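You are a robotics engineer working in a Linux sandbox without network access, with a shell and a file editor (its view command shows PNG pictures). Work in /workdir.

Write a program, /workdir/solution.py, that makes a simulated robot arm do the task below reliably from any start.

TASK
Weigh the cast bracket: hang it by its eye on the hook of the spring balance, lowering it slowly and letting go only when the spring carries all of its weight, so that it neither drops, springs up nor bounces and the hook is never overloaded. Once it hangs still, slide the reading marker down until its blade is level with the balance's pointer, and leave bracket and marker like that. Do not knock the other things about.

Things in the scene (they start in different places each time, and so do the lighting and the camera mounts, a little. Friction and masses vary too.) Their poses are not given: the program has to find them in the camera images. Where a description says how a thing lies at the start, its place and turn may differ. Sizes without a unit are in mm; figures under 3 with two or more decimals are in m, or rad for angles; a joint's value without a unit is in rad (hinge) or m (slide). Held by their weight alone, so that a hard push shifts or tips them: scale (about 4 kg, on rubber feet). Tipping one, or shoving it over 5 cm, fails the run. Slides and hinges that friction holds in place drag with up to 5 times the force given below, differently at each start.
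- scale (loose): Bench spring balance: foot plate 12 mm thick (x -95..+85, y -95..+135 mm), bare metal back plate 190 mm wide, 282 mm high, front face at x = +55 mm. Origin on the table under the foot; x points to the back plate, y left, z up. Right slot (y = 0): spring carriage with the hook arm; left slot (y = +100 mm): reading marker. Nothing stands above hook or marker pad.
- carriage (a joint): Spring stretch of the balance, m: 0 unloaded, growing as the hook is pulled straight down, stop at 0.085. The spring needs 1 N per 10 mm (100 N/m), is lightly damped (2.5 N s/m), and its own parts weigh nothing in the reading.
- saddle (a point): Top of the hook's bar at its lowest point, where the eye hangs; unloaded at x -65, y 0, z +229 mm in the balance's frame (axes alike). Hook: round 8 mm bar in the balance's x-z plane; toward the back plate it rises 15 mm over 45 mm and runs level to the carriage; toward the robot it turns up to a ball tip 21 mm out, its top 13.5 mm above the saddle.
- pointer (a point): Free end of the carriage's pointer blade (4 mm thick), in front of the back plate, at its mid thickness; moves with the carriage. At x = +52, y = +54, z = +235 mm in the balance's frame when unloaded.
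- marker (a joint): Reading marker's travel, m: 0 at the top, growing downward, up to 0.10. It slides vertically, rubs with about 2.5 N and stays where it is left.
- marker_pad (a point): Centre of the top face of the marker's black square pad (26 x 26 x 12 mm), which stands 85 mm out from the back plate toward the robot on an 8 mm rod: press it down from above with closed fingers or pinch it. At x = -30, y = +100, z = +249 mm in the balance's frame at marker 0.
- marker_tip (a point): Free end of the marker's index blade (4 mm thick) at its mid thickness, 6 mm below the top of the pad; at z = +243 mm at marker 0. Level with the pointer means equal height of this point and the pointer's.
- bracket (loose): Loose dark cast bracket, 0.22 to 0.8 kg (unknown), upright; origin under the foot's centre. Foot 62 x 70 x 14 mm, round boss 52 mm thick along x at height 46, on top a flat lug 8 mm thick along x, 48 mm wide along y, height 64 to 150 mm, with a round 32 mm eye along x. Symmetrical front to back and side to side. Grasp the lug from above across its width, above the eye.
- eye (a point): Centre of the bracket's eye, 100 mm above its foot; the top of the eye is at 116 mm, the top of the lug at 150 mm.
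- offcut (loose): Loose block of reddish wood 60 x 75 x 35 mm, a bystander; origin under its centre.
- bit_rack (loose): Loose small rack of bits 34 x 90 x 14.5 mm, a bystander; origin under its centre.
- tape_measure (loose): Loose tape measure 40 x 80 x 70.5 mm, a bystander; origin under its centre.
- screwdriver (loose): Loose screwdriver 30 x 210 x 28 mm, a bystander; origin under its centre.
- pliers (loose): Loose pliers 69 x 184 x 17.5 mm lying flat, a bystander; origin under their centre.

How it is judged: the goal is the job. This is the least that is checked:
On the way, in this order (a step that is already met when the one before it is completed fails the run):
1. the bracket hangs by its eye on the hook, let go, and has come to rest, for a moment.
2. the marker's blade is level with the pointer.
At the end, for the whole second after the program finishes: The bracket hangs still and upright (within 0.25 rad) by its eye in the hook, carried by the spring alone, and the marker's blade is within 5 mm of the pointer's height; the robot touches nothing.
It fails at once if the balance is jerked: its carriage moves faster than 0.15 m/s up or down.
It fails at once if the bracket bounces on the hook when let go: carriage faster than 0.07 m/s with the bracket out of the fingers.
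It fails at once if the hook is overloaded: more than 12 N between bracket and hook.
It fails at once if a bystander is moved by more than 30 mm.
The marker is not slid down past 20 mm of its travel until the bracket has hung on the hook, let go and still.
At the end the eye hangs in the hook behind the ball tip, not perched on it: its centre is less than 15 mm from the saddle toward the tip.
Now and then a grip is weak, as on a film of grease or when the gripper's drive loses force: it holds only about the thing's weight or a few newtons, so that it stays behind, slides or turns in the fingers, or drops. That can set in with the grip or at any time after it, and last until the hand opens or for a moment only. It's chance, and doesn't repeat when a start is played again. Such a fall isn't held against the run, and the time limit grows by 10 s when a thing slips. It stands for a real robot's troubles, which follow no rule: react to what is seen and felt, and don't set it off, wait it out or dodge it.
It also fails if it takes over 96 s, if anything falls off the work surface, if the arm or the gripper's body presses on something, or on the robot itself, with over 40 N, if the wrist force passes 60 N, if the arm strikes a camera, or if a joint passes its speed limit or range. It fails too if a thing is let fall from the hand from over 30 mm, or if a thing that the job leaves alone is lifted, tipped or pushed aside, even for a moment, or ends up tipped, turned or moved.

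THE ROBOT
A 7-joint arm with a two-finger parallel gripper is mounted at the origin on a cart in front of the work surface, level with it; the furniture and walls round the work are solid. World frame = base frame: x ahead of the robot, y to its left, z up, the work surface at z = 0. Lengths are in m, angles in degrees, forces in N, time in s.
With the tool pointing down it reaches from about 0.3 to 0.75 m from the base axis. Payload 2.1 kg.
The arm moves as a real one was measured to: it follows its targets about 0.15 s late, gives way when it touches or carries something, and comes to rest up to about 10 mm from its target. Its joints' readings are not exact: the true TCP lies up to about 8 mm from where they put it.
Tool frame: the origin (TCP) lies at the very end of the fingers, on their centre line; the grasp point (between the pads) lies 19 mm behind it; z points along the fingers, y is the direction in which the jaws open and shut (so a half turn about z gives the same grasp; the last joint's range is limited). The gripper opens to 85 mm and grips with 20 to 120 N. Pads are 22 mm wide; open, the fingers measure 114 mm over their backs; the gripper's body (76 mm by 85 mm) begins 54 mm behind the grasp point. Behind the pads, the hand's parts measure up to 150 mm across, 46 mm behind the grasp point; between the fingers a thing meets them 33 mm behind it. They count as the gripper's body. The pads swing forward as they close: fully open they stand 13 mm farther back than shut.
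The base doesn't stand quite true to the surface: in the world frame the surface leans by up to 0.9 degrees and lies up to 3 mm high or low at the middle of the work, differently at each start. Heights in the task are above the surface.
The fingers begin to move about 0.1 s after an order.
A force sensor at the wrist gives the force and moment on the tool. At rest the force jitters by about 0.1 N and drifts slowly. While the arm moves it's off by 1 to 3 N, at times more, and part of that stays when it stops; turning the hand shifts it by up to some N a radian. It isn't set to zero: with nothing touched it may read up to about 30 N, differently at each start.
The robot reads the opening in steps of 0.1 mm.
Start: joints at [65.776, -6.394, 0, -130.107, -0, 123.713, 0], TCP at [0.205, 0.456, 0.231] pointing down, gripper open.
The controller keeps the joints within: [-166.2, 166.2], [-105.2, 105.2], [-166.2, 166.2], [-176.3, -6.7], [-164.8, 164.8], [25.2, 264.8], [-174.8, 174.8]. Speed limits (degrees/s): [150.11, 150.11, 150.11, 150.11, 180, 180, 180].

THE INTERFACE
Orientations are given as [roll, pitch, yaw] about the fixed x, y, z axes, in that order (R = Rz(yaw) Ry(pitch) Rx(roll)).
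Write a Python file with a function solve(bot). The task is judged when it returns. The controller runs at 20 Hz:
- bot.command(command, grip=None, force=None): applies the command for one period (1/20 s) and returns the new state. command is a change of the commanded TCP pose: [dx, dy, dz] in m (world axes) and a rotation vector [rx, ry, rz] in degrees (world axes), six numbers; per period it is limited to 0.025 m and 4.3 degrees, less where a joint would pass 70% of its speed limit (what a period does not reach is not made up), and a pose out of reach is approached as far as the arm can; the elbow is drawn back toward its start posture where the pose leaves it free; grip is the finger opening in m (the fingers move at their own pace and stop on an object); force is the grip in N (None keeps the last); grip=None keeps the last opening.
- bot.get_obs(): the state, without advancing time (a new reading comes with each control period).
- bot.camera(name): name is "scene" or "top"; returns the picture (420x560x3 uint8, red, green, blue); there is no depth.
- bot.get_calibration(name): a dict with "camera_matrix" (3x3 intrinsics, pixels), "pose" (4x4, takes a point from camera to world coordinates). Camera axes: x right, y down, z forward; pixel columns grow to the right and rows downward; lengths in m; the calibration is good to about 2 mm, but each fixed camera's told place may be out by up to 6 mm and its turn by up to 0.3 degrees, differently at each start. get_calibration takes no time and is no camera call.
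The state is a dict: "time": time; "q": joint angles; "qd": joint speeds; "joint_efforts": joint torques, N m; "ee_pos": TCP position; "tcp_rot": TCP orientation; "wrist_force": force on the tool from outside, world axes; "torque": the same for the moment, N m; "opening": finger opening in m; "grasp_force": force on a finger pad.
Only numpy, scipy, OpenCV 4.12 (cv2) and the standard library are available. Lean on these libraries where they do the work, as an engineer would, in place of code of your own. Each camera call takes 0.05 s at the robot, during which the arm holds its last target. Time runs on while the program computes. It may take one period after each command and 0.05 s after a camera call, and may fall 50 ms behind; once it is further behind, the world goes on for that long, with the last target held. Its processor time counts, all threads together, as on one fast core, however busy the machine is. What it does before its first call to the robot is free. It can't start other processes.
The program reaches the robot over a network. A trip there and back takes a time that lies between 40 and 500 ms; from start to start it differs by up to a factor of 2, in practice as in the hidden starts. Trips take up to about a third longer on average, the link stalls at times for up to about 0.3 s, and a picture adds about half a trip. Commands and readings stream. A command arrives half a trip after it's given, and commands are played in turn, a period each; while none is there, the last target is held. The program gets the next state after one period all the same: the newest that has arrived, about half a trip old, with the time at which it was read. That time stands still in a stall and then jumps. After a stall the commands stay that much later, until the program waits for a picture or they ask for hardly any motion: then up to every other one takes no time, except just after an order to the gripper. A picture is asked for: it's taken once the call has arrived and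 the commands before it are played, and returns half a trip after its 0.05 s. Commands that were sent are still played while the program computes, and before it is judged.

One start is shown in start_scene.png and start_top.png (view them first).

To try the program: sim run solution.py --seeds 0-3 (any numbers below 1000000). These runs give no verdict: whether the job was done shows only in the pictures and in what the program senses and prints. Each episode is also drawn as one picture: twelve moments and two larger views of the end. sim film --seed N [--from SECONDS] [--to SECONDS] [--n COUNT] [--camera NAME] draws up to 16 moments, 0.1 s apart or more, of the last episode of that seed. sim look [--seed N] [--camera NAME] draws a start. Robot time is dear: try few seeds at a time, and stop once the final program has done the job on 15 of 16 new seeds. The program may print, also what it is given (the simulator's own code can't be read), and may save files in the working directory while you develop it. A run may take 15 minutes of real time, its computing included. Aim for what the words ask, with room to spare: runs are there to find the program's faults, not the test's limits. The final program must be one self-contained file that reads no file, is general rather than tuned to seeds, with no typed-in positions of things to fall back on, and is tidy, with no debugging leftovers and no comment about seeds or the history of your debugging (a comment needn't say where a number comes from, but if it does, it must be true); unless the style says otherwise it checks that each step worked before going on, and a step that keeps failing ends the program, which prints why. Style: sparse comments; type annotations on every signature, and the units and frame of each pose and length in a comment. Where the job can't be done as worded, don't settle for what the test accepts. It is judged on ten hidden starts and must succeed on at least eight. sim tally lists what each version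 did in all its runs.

View /workdir/start_scene.png

View /workdir/start_top.png

```bash
cd /workdir; ls -la; sim --help; sim run --help; sim look --help; sim film --help; nproc; python3 -V
```

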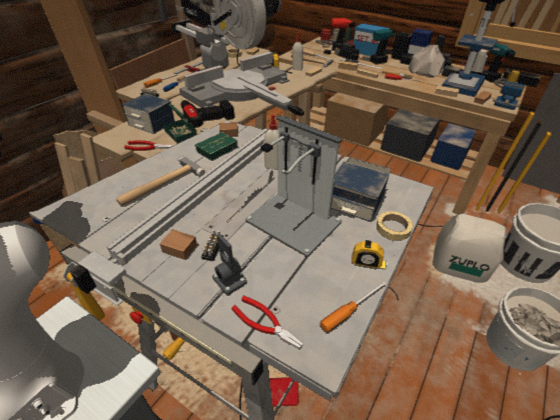

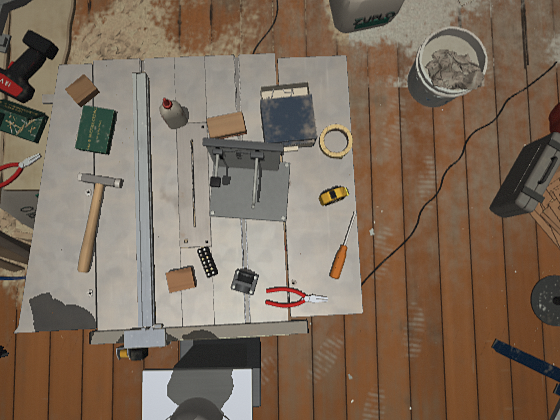

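```text
total 796
drwxr-xr-x  3 agent agent   4096 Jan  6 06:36 .
drwxr-xr-x 23 root  root    4096 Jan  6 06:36 ..
drwxr-xr-x  2 agent agent   4096 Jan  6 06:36 pics
-rw-r--r--  1 agent agent 439611 Jan  1  1970 start_scene.png
-rw-r--r--  1 agent agent 360423 Jan  1  1970 start_top.png
usage: sim [-h] {run,look,film,tally} ...

positional arguments:
  {run,look,film,tally}

options:
  -h, --help            show this help message and exit
usage: sim run [-h] [--seeds SEEDS] [--film] program

positional arguments:
  program

options:
  -h, --help     show this help message and exit
  --seeds SEEDS
  --film
usage: sim look [-h] [--seed SEED] [--camera CAMERA]

options:
  -h, --help       show this help message and exit
  --seed SEED
  --camera CAMERA
usage: sim film [-h] [--seed SEED] [--from START] [--to STOP] [--n N]
                [--camera CAMERA]

options:
  -h, --help       show this help message and exit
  --seed SEED
  --from START
  --to STOP
  --n N
  --camera CAMERA
4
Python 3.13.15
```

```bash
cd /workdir; ls pics; cat > grab.py <<'E'
import numpy as np, cv2, time, pickle, os
def solve(bot):
    d={}
    for n in ("scene","top"):
        d[n+"_cal"]=bot.get_calibration(n)
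        d[n]=[bot.camera(n) for _ in range(3)]
    d["obs"]=bot.get_obs()
    print(d["scene_cal"],d["top_cal"],d["obs"])
    os.makedirs("data",exist_ok=True)
    k=len(os.listdir("data"))
    pickle.dump(d,open(f"data/g_{time.time():.3f}.pkl","wb"))
E
time sim run grab.py --seeds 0-1; ls data pics; time sim look --seed 2; sim tally
```

```text
seed 0: ran (3.11 s)
  peaks (forces smoothed over 0.04 s; joint_speed as a share of its limit): {'wrist_N': 0.03, 'joint_speed': 0.0}
  printed:
    {'camera_matrix': array([[354.86082041,   0.        , 283.90221502],
           [  0.        , 354.86082041, 214.42288074],
           [  0.        ,   0.        ,   1.        ]]), 'pose': array([[ 0.55490916, -0.55403671,  0.62057969,  0.00983669],
           [-0.83124933, -0.33951988,  0.44017133, -0.58350999],
           [-0.03317194, -0.76011155, -0.64894534,  0.70149248],
           [ 0.        ,  0.        ,  0.        ,  1.        ]])} {'camera_matrix': array([[494.82983657,   0.        , 271.58256873],
           [  0.        , 494.82983657, 222.87682059],
           [  0.        ,   0.        ,   1.        ]]), 'pose': array([[ 0.00268465, -0.99799908,  0.06317138,  0.46979683],
           [-0.99997342, -0.00225104,  0.00693415, -0.19514684],
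           [-0.00677807, -0.06318831, -0.9979786 ,  1.47603799],
           [ 0.        ,  0.        ,  0.        ,  1.        ]])} {'time': 1.7083, 'q': array([ 6.57748184e+01, -6.43354356e+00, -1.65632048e-04, -1.30161270e+02,
            6.34208265e-04,  1.23705407e+02, -6.51093355e-04]), 'qd': array([ 0.00569047, -0.05126528, -0.05302793, -0.00723892,  0.05565424,
            0.04736043, -0.01019857]), 'joint_efforts': array([ -0.10907257, -26.90507313,  -0.20847701,  22.8593881 ,
             0.66428698,   2.41095871,  -0.02880495]), 'ee_pos': array([0.20501294, 0.45564035, 0.23121913]), 'tcp_rot': array([-1.79999454e+02,  2.23198480e-02,  6.57749530e+01]), 'wrist_force': array([  3.81190914,   7.32064385, -12.25001947]), 'torque': array([ 0.17220649, -0.22991644, -0.09207098]), 'grasp_force': 0.0, 'opening': 0.085386}
seed 1: ran (3.08 s)
  peaks (forces smoothed over 0.04 s; joint_speed as a share of its limit): {'wrist_N': 0.03, 'joint_speed': 0.0}
  printed:
    {'camera_matrix': array([[354.86082041,   0.        , 283.90221502],
           [  0.        , 354.86082041, 214.42288074],
           [  0.        ,   0.        ,   1.        ]]), 'pose': array([[ 0.56459974, -0.54280231,  0.62176586,  0.03461706],
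           [-0.82530254, -0.36202575,  0.43337405, -0.55867475],
           [-0.01014118, -0.75782782, -0.65237577,  0.71103867],
           [ 0.        ,  0.        ,  0.        ,  1.        ]])} {'camera_matrix': array([[494.82983657,   0.        , 271.58256873],
           [  0.        , 494.82983657, 222.87682059],
           [  0.        ,   0.        ,   1.        ]]), 'pose': array([[-0.01922647, -0.99946542,  0.02644279,  0.4874363 ],
           [-0.99979141,  0.01903703, -0.00739735, -0.19230761],
           [ 0.00689   , -0.0265795 , -0.99962296,  1.46942053],
           [ 0.        ,  0.        ,  0.        ,  1.        ]])} {'time': 1.7167, 'q': array([ 6.57752598e+01, -6.43397098e+00, -9.55034549e-04, -1.30156925e+02,
           -2.33694366e-04,  1.23705305e+02,  1.08029940e-04]), 'qd': array([ 0.04338475, -0.04452356,  0.04728103,  0.11707742, -0.00606882,
           -0.01782518,  0.00067511]), 'joint_efforts': array([-2.94320738e-01, -2.65812816e+01, -4.24665602e-01,  2.29743764e+01,
            6.50460501e-01,  2.43593075e+00, -1.99248405e-02]), 'ee_pos': array([0.20503141, 0.45566768, 0.23125707]), 'tcp_rot': array([1.79999913e+02, 1.76486983e-02, 6.57743324e+01]), 'wrist_force': array([ 1.1273089 , -6.92063993, -3.13591536]), 'torque': array([-0.08250968,  0.02833095, -0.09014444]), 'grasp_force': 0.0, 'opening': 0.085386}
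2 run
data:
g_1799217408.683.pkl
g_1799217408.704.pkl

pics:
picture: /workdir/pics/look_1.png
version 1, grab.py: 2 runs, on seeds 0-1; peak wrist force 0 N, highest fall 0 mm, largest shift of a thing to be left alone 0 mm
The program as it stands hasn't run.

real	0m9.396s
user	0m0.023s
sys	0m0.007s

real	0m2.450s
user	0m0.026s
sys	0m0.009s
```

```bash
cd /workdir; for s in 3 4 5; do sim look --seed $s; done; python3 -c "
import cv2,glob
for f in sorted(glob.glob('pics/*')): print(f,cv2.imread(f).shape)
import pickle,numpy as np
rows=[]
for f in sorted(glob.glob('data/*.pkl')):
    d=pickle.load(open(f,'rb'))
    a=np.array(d['scene'],float); print(a.std(0).mean())
    rows.append(np.hstack([cv2.resize(d['scene'][0][100:340,160:400,::-1],None,fx=4,fy=4,interpolation=cv2.INTER_CUBIC),cv2.resize(d['top'][0][100:340,140:380,::-1],None,fx=4,fy=4,interpolation=cv2.INTER_CUBIC)]))
cv2.imwrite('v0.png',rows[0]);cv2.imwrite('v1.png',rows[1])
"
```

View /workdir/v0.png

View /workdir/v1.png

View /workdir/pics/look_1.png

```text
picture: /workdir/pics/look_2.png
picture: /workdir/pics/look_3.png
picture: /workdir/pics/look_4.png
pics/look_1.png (420, 560, 3)
pics/look_2.png (420, 560, 3)
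pics/look_3.png (420, 560, 3)
pics/look_4.png (420, 560, 3)
1.809306842702257
1.7608527290323948
```

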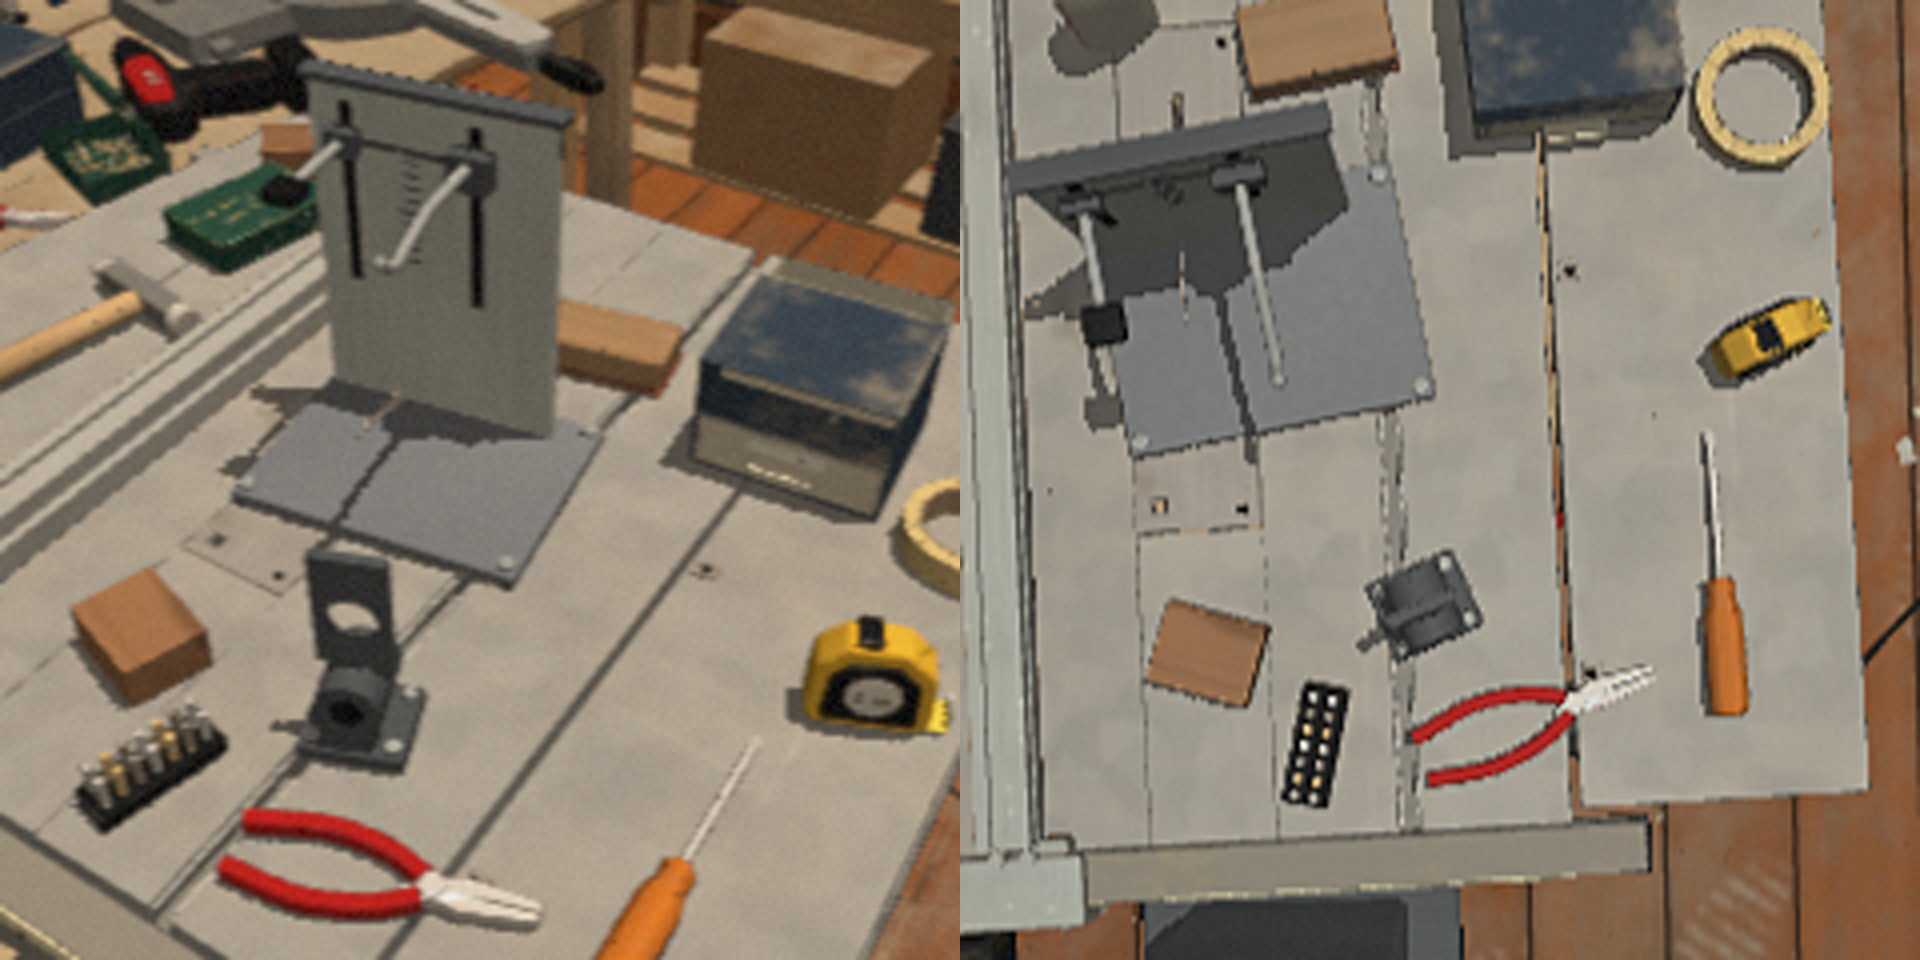

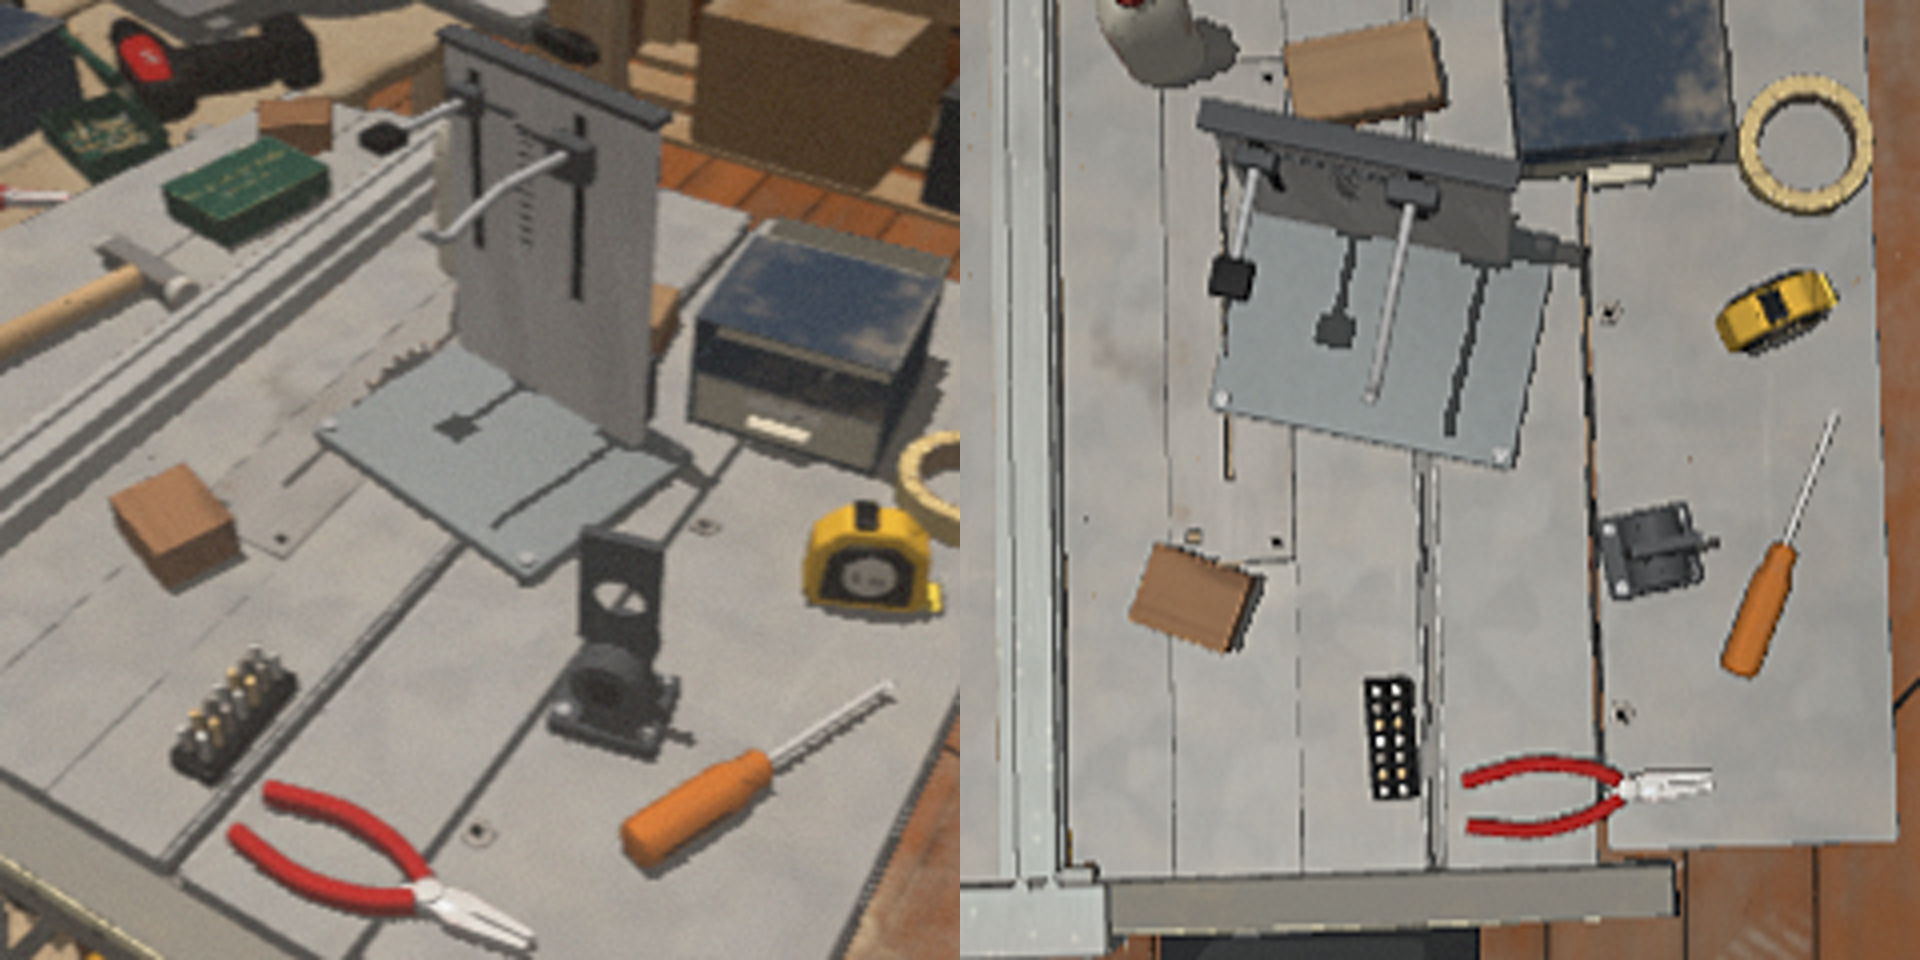

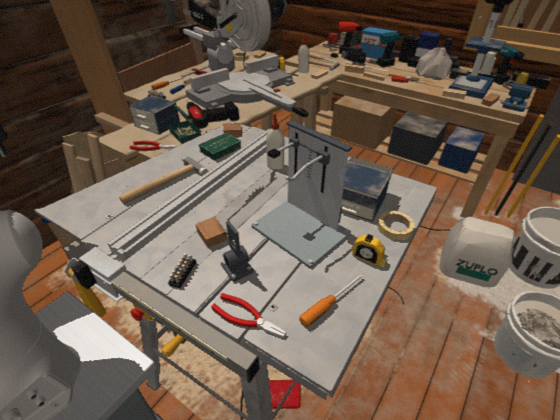

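```bash
cd /workdir; cat > grab.py <<'E'
import numpy as np, pickle, os
def solve(bot):
    d={}
    for n in ("scene","top"):
        d[n+"_cal"]=bot.get_calibration(n)
        d[n]=[bot.camera(n)]
    d["obs"]=bot.get_obs()
    f="data/g_%d.pkl"%int(d["top_cal"]["pose"][0,3]*1e7)
    print(f,d["obs"]["time"])
    pickle.dump(d,open(f,"wb"))
E
sim run grab.py --seeds 2-11 | grep -v peaks; python3 -c "
import cv2,glob,pickle,numpy as np
S=[];T=[]
for f in sorted(glob.glob('data/*.pkl')):
    d=pickle.load(open(f,'rb'))
    S.append(cv2.resize(d['scene'][0][90:340,150:400,::-1],None,fx=2,fy=2,interpolation=cv2.INTER_CUBIC));T.append(cv2.resize(d['top'][0][90:340,130:380,::-1],None,fx=2,fy=2,interpolation=cv2.INTER_CUBIC))
for n,L in(('v0',S),('v1',T)): cv2.imwrite(n+'.png',np.vstack([np.hstack(L[i:i+4]) for i in (0,4,8)]))
"
```

View /workdir/v0.png

View /workdir/v1.png

```text
seed 2: ran (1.96 s)
  printed:
    data/g_4515096.pkl 0.575
seed 3: ran (1.85 s)
  printed:
    data/g_4485120.pkl 0.4833
seed 4: ran (1.87 s)
  printed:
    data/g_4843029.pkl 0.4917
seed 5: ran (1.87 s)
  printed:
    data/g_4462170.pkl 0.5167
seed 6: ran (1.81 s)
  printed:
    data/g_4695944.pkl 0.4417
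seed 7: ran (1.75 s)
  printed:
    data/g_4602054.pkl 0.3917
seed 8: ran (1.92 s)
  printed:
    data/g_4524346.pkl 0.55
seed 9: ran (1.73 s)
  printed:
    data/g_4584535.pkl 0.3833
seed 10: ran (1.78 s)
  printed:
    data/g_4737096.pkl 0.425
seed 11: ran (1.66 s)
  printed:
    data/g_4381663.pkl 0.3167
10 run
```

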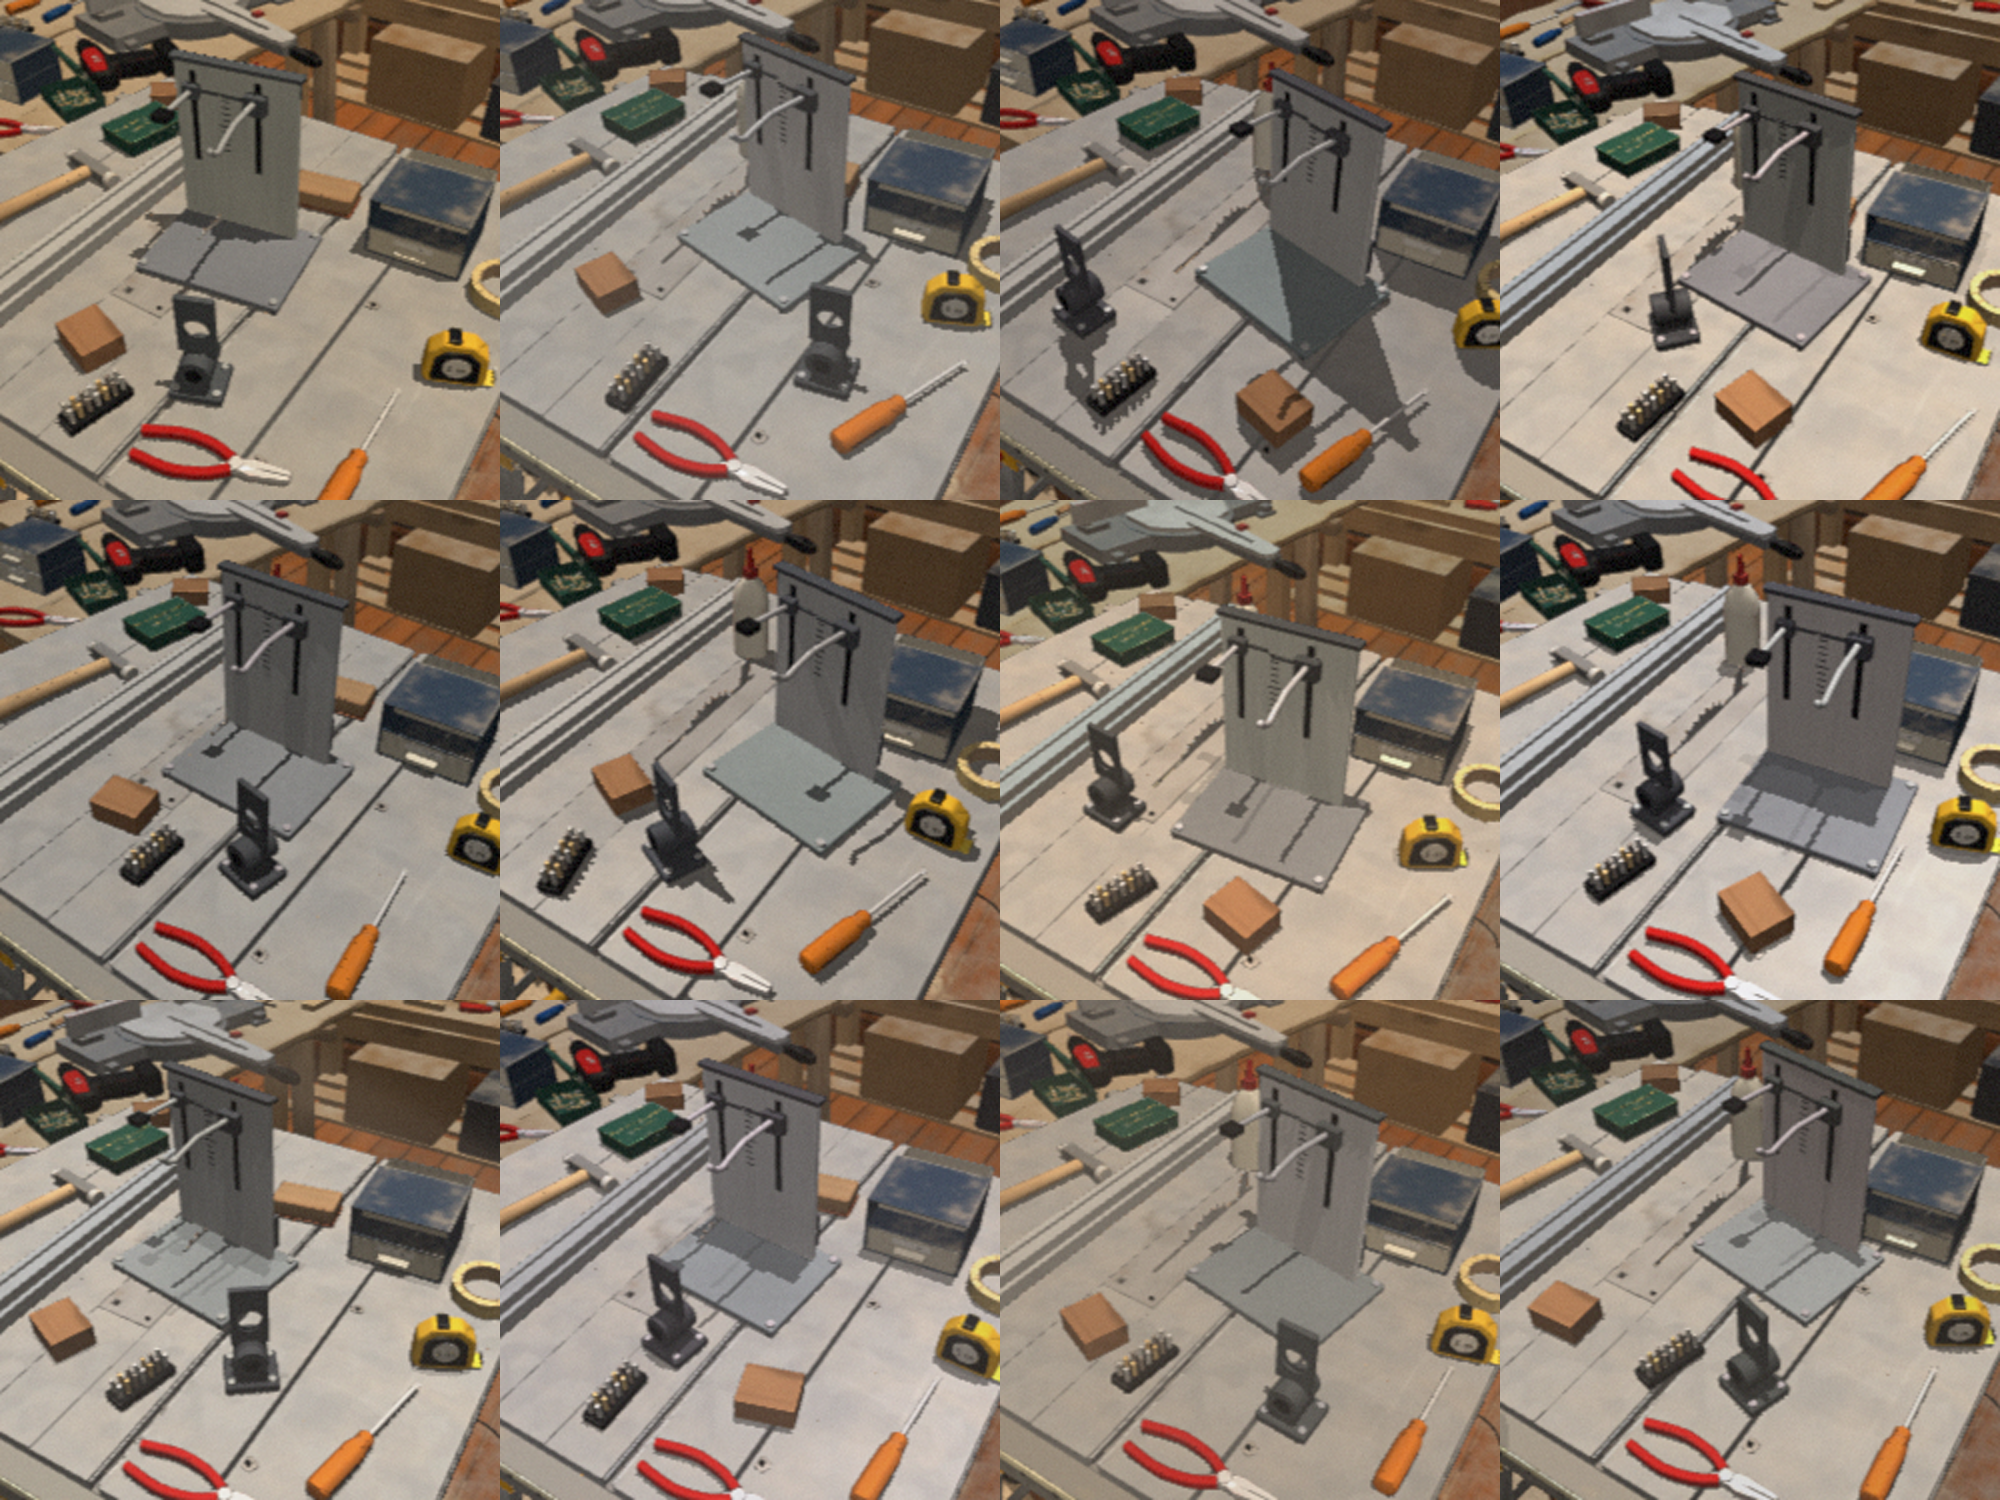

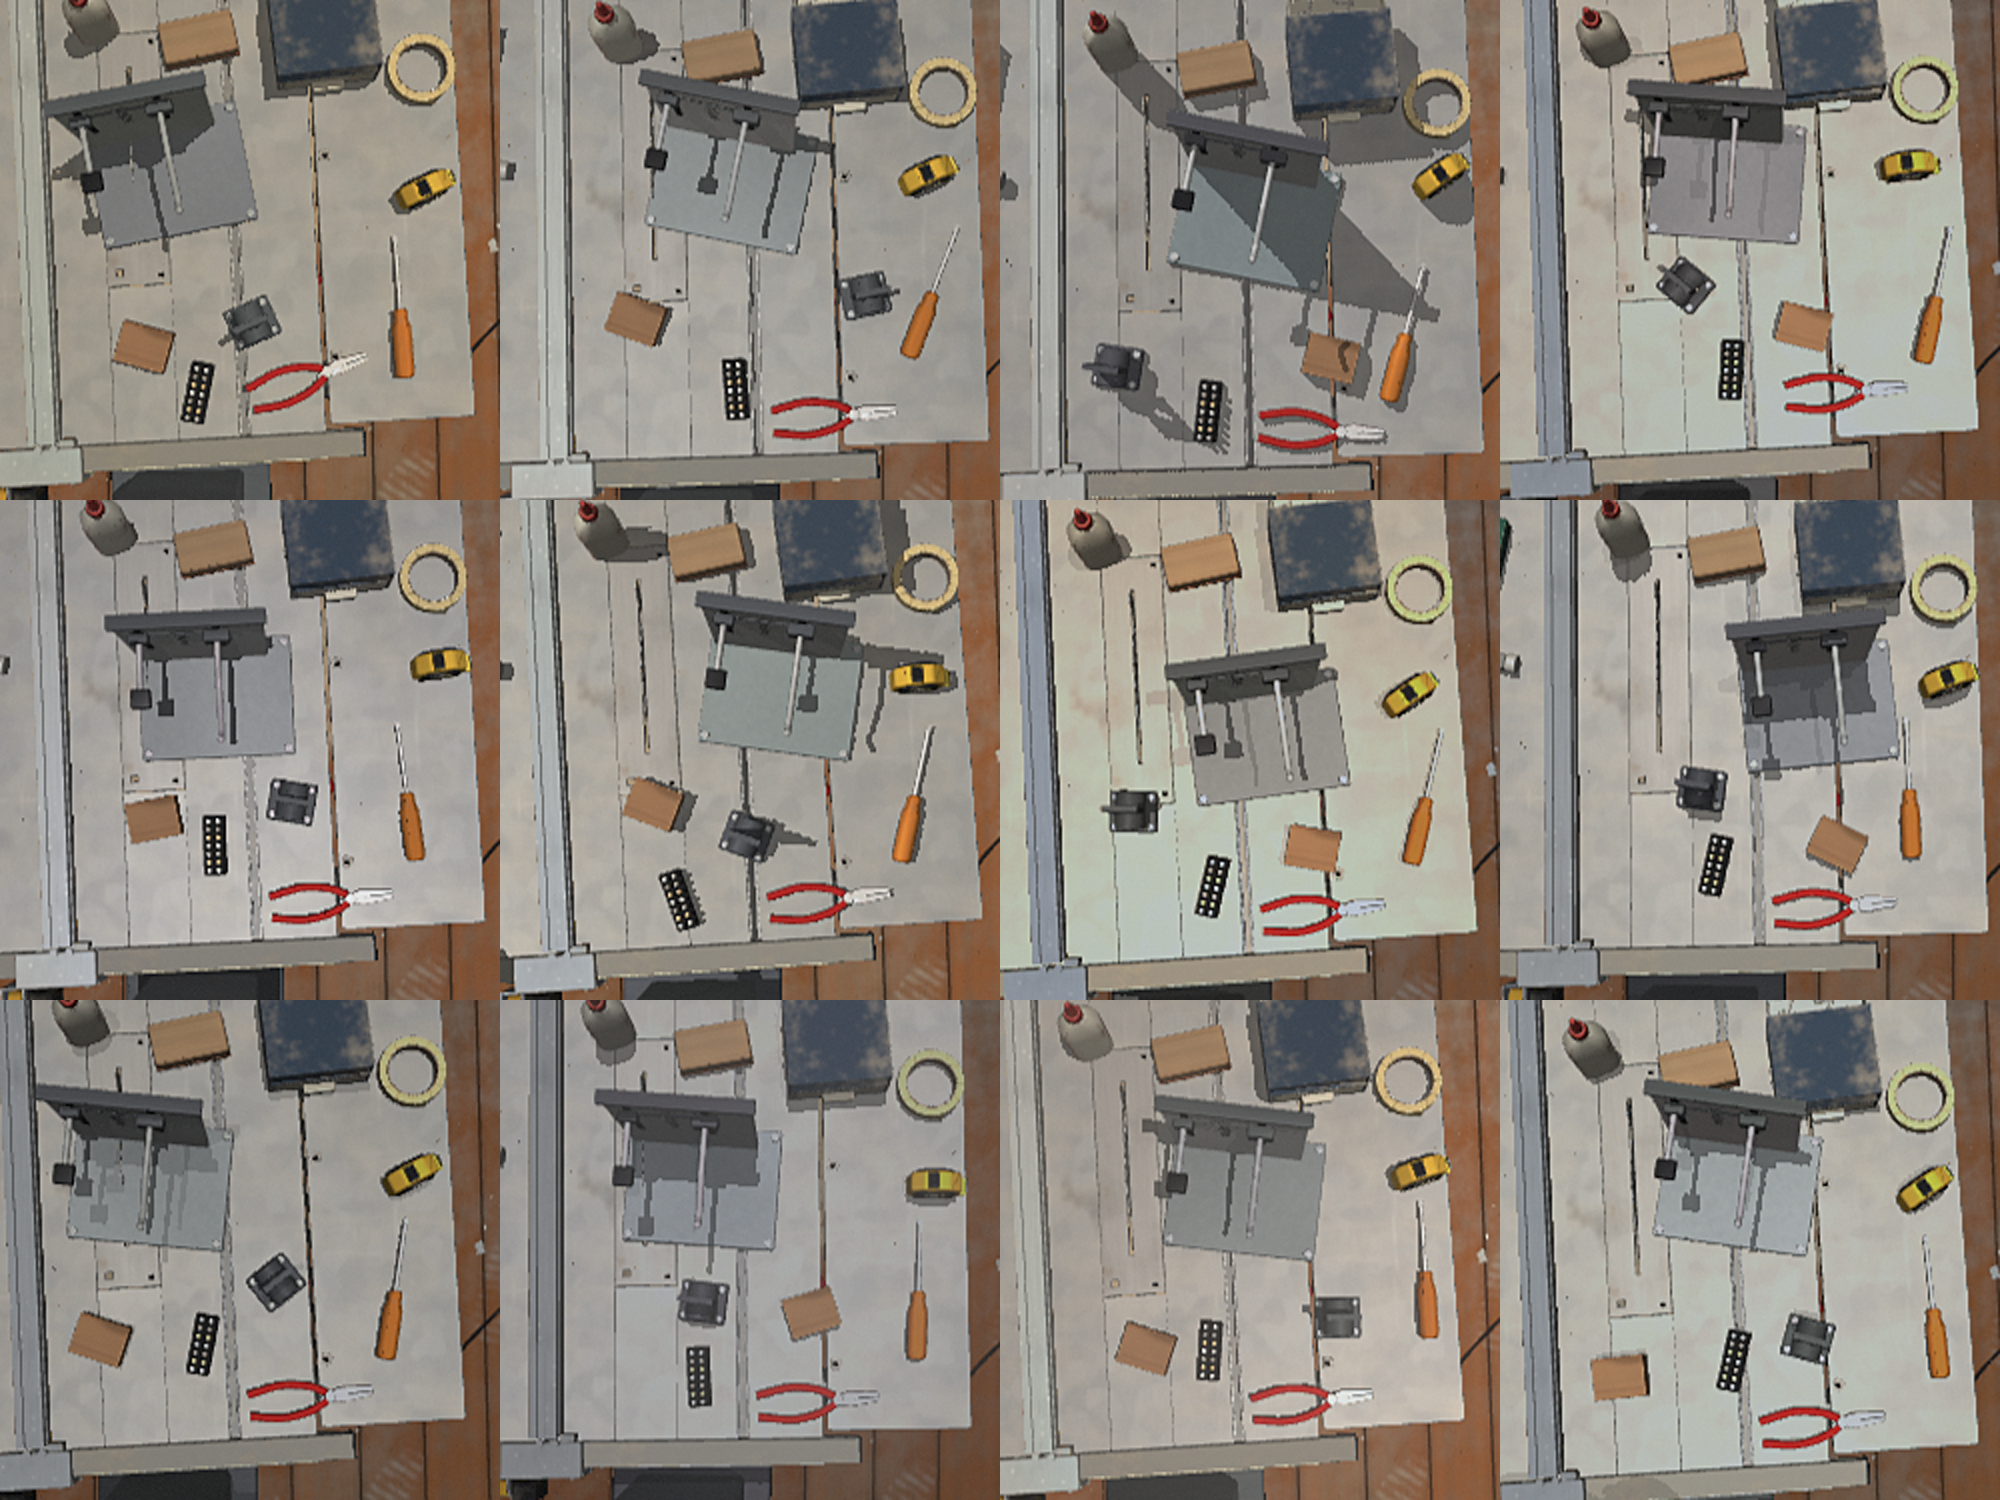

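```bash
cd /workdir; cat > vis.py <<'E'
from __future__ import annotations

from dataclasses import dataclass
from typing import Any, Callable, Sequence

import cv2
import numpy as np
from scipy import ndimage
from scipy.optimize import least_squares
from scipy.spatial import ConvexHull
from scipy.spatial.transform import Rotation

cv2.setNumThreads(1)
Array = np.ndarray
MM = 1e-3
DARK, GREY, BRIGHT = 0, 1, 2


def pose(xyz: Sequence[float] = (0, 0, 0), rotvec: Sequence[float] = (0, 0, 0)) -> Array:
    """4x4 transform from a shift (m) and a rotation vector (rad)."""
    out = np.eye(4)
    out[:3, :3] = cv2.Rodrigues(np.array(rotvec, float))[0]
    out[:3, 3] = xyz
    return out


def apply(transform: Array, points: Array) -> Array:
    return np.asarray(points) @ transform[:3, :3].T + transform[:3, 3]


def unit(vectors: Array) -> Array:
    return vectors / np.linalg.norm(vectors, axis=-1, keepdims=True)


def box(x0: float, x1: float, y0: float, y1: float, z0: float, z1: float) -> Array:
    return np.array([(x, y, z) for x in (x0, x1) for y in (y0, y1) for z in (z0, z1)], float)


def rod(start: Sequence[float], end: Sequence[float], radius: float, sides: int = 12) -> Array:
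    """Corners of a round bar whose axis lies in an x-z plane."""
    across = unit(np.cross(np.subtract(end, start), (0, 1, 0)))
    angle = np.linspace(0, 2 * np.pi, sides, endpoint=False)
    ring = radius * (np.outer(np.cos(angle), (0, 1, 0)) + np.outer(np.sin(angle), across))
    return np.vstack([ring + start, ring + end])


class Shape:
    """Rigid union of convex solids, each given as (corners in mm in the shape's frame, part name, tone)."""

    def __init__(self, solids: list[tuple[Array, str, int]], spacing: float = 5 * MM) -> None:
        self.corners = [corners * MM for corners, _, _ in solids]
        self.part = np.array([hash(part) for _, part, _ in solids])
        self.tone = np.array([tone for _, _, tone in solids])
        planes, samples = [], []
        for corners in self.corners:
            hull = ConvexHull(corners)
            planes.append(np.unique(hull.equations.round(6), axis=0))
            for face, neighbours in enumerate(hull.neighbors):
                for k, other in enumerate(neighbours):
                    normals = hull.equations[[face, other], :3]
                    if other > face and normals[0] @ normals[1] < 0.999:
                        a, b = corners[np.delete(hull.simplices[face], k)]
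                        count = max(1, round(np.linalg.norm(b - a) / spacing))
                        samples += [[a + (b - a) * (i + 0.5) / count, unit(b - a), *normals] for i in range(count)]
        self.planes = np.vstack(planes)
        self.first = np.cumsum([0] + [len(p) for p in planes[:-1]])
        self.points, self.tangents, self.normal_a, self.normal_b = np.array(samples).transpose(1, 0, 2)

    def cast(self, origin: Array, rays: Array) -> tuple[Array, Array]:
        """Where each ray (shape's frame) first hits, in ray lengths (inf: nowhere), and which solid."""
        slope = (self.planes[:, :3] @ rays.T).astype(np.float32) + 1e-12
        at = -(self.planes[:, :3] @ origin + self.planes[:, 3]).astype(np.float32)[:, None] / slope
        enter = np.maximum.reduceat(np.where(slope < 0, at, 0), self.first)
        leave = np.minimum.reduceat(np.where(slope > 0, at, np.inf), self.first)
        depth = np.where(enter < leave, enter, np.inf)
        return depth.min(0), depth.argmin(0)


@dataclass
class View:
    """A picture with its intrinsics (pixels) and its camera-to-world pose (m)."""
    image: Array
    matrix: Array
    pose: Array

    def __post_init__(self) -> None:
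        self.grey = cv2.GaussianBlur(self.image.astype(np.float32).mean(2), (0, 0), 0.5)

    def project(self, points: Array) -> Array:
        """Pixels of world points (m)."""
        rays = (points - self.pose[:3, 3]) @ self.pose[:3, :3] @ self.matrix.T
        return rays[..., :2] / rays[..., 2:]

    def on_level(self, pixels: Array, height: float) -> Array:
        """World points (m) where the pixels' rays meet z = height (m)."""
        rays = np.c_[pixels, np.ones(len(pixels))] @ np.linalg.inv(self.matrix).T @ self.pose[:3, :3].T
        return self.pose[:3, 3] + rays * (height - self.pose[2, 3]) / rays[:, 2:]

    def sample(self, pixels: Array) -> Array:
        flat = pixels.reshape(-1, pixels.shape[-2], 2).astype(np.float32)
        return cv2.remap(self.grey, flat, None, cv2.INTER_CUBIC, borderMode=cv2.BORDER_REPLICATE).reshape(pixels.shape[:-1])


Placed = tuple[Shape, Array]


@dataclass
class Outline:
    """Visible edge points of a shape and points just beside them (m, shape's frame).

    polarity is +1 where the picture should brighten toward the point beside, -1 where darken, 0 if unknown.
    """
    points: Array
    beside: Array
    polarity: Array


def outline(view: View, shape: Shape, where: Array, others: Sequence[Placed] = ()) -> Outline:
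    """Edges of the shape at the world pose `where` that the view shows, given the other placed shapes."""
    eye = apply(np.linalg.inv(where), view.pose[:3, 3])
    rays = shape.points - eye
    front_a, front_b = (rays * shape.normal_a).sum(1) < 0, (rays * shape.normal_b).sum(1) < 0
    rim = front_a != front_b
    crease = front_a & front_b & ((shape.normal_a * shape.normal_b).sum(1) < 0.5)
    use = rim | crease
    points, rays, crease = shape.points[use], rays[use], crease[use]
    side = 0.7 * MM * unit(np.cross(shape.tangents[use], rays))
    probes = np.vstack([rays, rays + side, rays - side])
    depth, part, tone = np.full(len(probes), np.inf), np.zeros(len(probes), int), np.full(len(probes), GREY)
    for other, other_pose in [(shape, where), *others]:
        into = np.linalg.inv(other_pose) @ where
        hit, solid = other.cast(apply(into, eye), probes @ into[:3, :3].T)
        near = hit < depth
        depth[near], part[near], tone[near] = hit[near], other.part[solid[near]], other.tone[solid[near]]
    depth, part, tone = depth.reshape(3, -1), part.reshape(3, -1), tone.reshape(3, -1)
    keep = (depth[0] > 0.999) & ((part[1] != part[2]) | crease) & ((tone[1] != DARK) | (tone[2] != DARK))
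    return Outline(points[keep], (points + side)[keep], np.sign(tone[1] - tone[2])[keep])


def edge_profiles(view: View, edges: Outline, where: Array, offsets: Array) -> tuple[Array, Array, Array]:
    """Pixels and normals of the edges, and the contrast found at each offset (pixels) along the normals."""
    pixels = view.project(apply(where, edges.points))
    normals = unit(view.project(apply(where, edges.beside)) - pixels)
    along = normals[:, ::-1] * (1, -1)
    line = pixels[:, None] + offsets[:, None] * normals[:, None]
    slope = sum(view.sample(line + (0.6 * normals + k * along)[:, None])
                - view.sample(line + (k * along - 0.6 * normals)[:, None]) for k in (-0.7, 0.7)) / 2
    polarity = edges.polarity[:, None]
    return pixels, normals, np.where(polarity == 0, np.abs(slope), slope * polarity)


@dataclass
class Match:
    """Model points (m, shape's frame) and the picture's edge lines they belong on (pixels)."""
    points: Array
    normals: Array
    pixels: Array
    weights: Array

    def misfit(self, view: View, where: Array) -> Array:
        return ((view.project(apply(where, self.points)) - self.pixels) * self.normals).sum(1)


def match(view: View, edges: Outline, where: Array, reach: float) -> Match:
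    """Pairs each edge point with the best edge of the picture within `reach` pixels."""
    step = 0.5
    offsets = np.arange(-reach - step, reach + 1.5 * step, step)
    pixels, normals, contrast = edge_profiles(view, edges, where, offsets)
    left, mid, right = contrast[:, :-2], contrast[:, 1:-1], contrast[:, 2:]
    peaks = np.where((mid >= left) & (mid > right) & (mid > 3), mid, 0)
    best = np.argmax(np.sqrt(peaks) * np.exp(-0.5 * (offsets[1:-1] / reach) ** 2), axis=1)
    left, mid, right, peak = (a[np.arange(len(best)), best] for a in (left, mid, right, peaks))
    shift = offsets[best + 1] + step * np.where(peak > 0, (right - left) / np.maximum(4 * mid - 2 * left - 2 * right, 1e-6), 0)
    return Match(edges.points, normals, pixels + normals * shift[:, None], np.minimum(peak / 15, 1))
E
cat > dev1.py <<'E'
from vis import *
import pickle,glob,time
def load(f):
    d=pickle.load(open(f,'rb'))
    return [View(d[n][0],d[n+'_cal']['camera_matrix'],d[n+'_cal']['pose']) for n in('scene','top')]
def draw(view,items,crop,k=6):
    x0,y0,x1,y1=crop
    im=cv2.resize(view.image[y0:y1,x0:x1,::-1],None,fx=k,fy=k,interpolation=cv2.INTER_CUBIC)
    for i,(s,T) in enumerate(items):
        o=outline(view,s,T,items[:i]+items[i+1:])
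        for p,pol in zip(view.project(apply(T,o.points)),o.polarity):
            cv2.circle(im,(int((p[0]-x0+.5)*k*16-8),int((p[1]-y0+.5)*k*16-8)),20,(0,0,255) if pol else (0,255,0),-1,cv2.LINE_AA,4)
    return im
def rect(view,O,U,V,ur,vr,k=4):
    u,v=np.meshgrid(np.arange(ur[0],ur[1],np.sign(ur[1]-ur[0])/k),np.arange(vr[0],vr[1],np.sign(vr[1]-vr[0])/k))
    P=O+u[...,None]*MM*U+v[...,None]*MM*V
    return cv2.remap(view.image[:,:,::-1].astype(np.float32),view.project(P).astype(np.float32),None,cv2.INTER_CUBIC)
E
python3 - <<'E'
from dev1 import *
fs=sorted(glob.glob('data/g_*.pkl'))
ims=[]
for f in (fs[0],fs[6],fs[7]):
    s,t=load(f)
    ims.append(cv2.resize(s.image[105:215,225:365,::-1],None,fx=7,fy=7,interpolation=cv2.INTER_LANCZOS4))
s,t=load(fs[0]); a=cv2.resize(s.image[230:300,215:279,::-1],None,fx=11,fy=11,interpolation=cv2.INTER_LANCZOS4)
b=np.zeros_like(ims[0]); b[:a.shape[0],:a.shape[1]]=a
cv2.imwrite('v0.png',np.vstack([np.hstack(ims[:2]),np.hstack([ims[2],b])]))
E
```

View /workdir/v0.png

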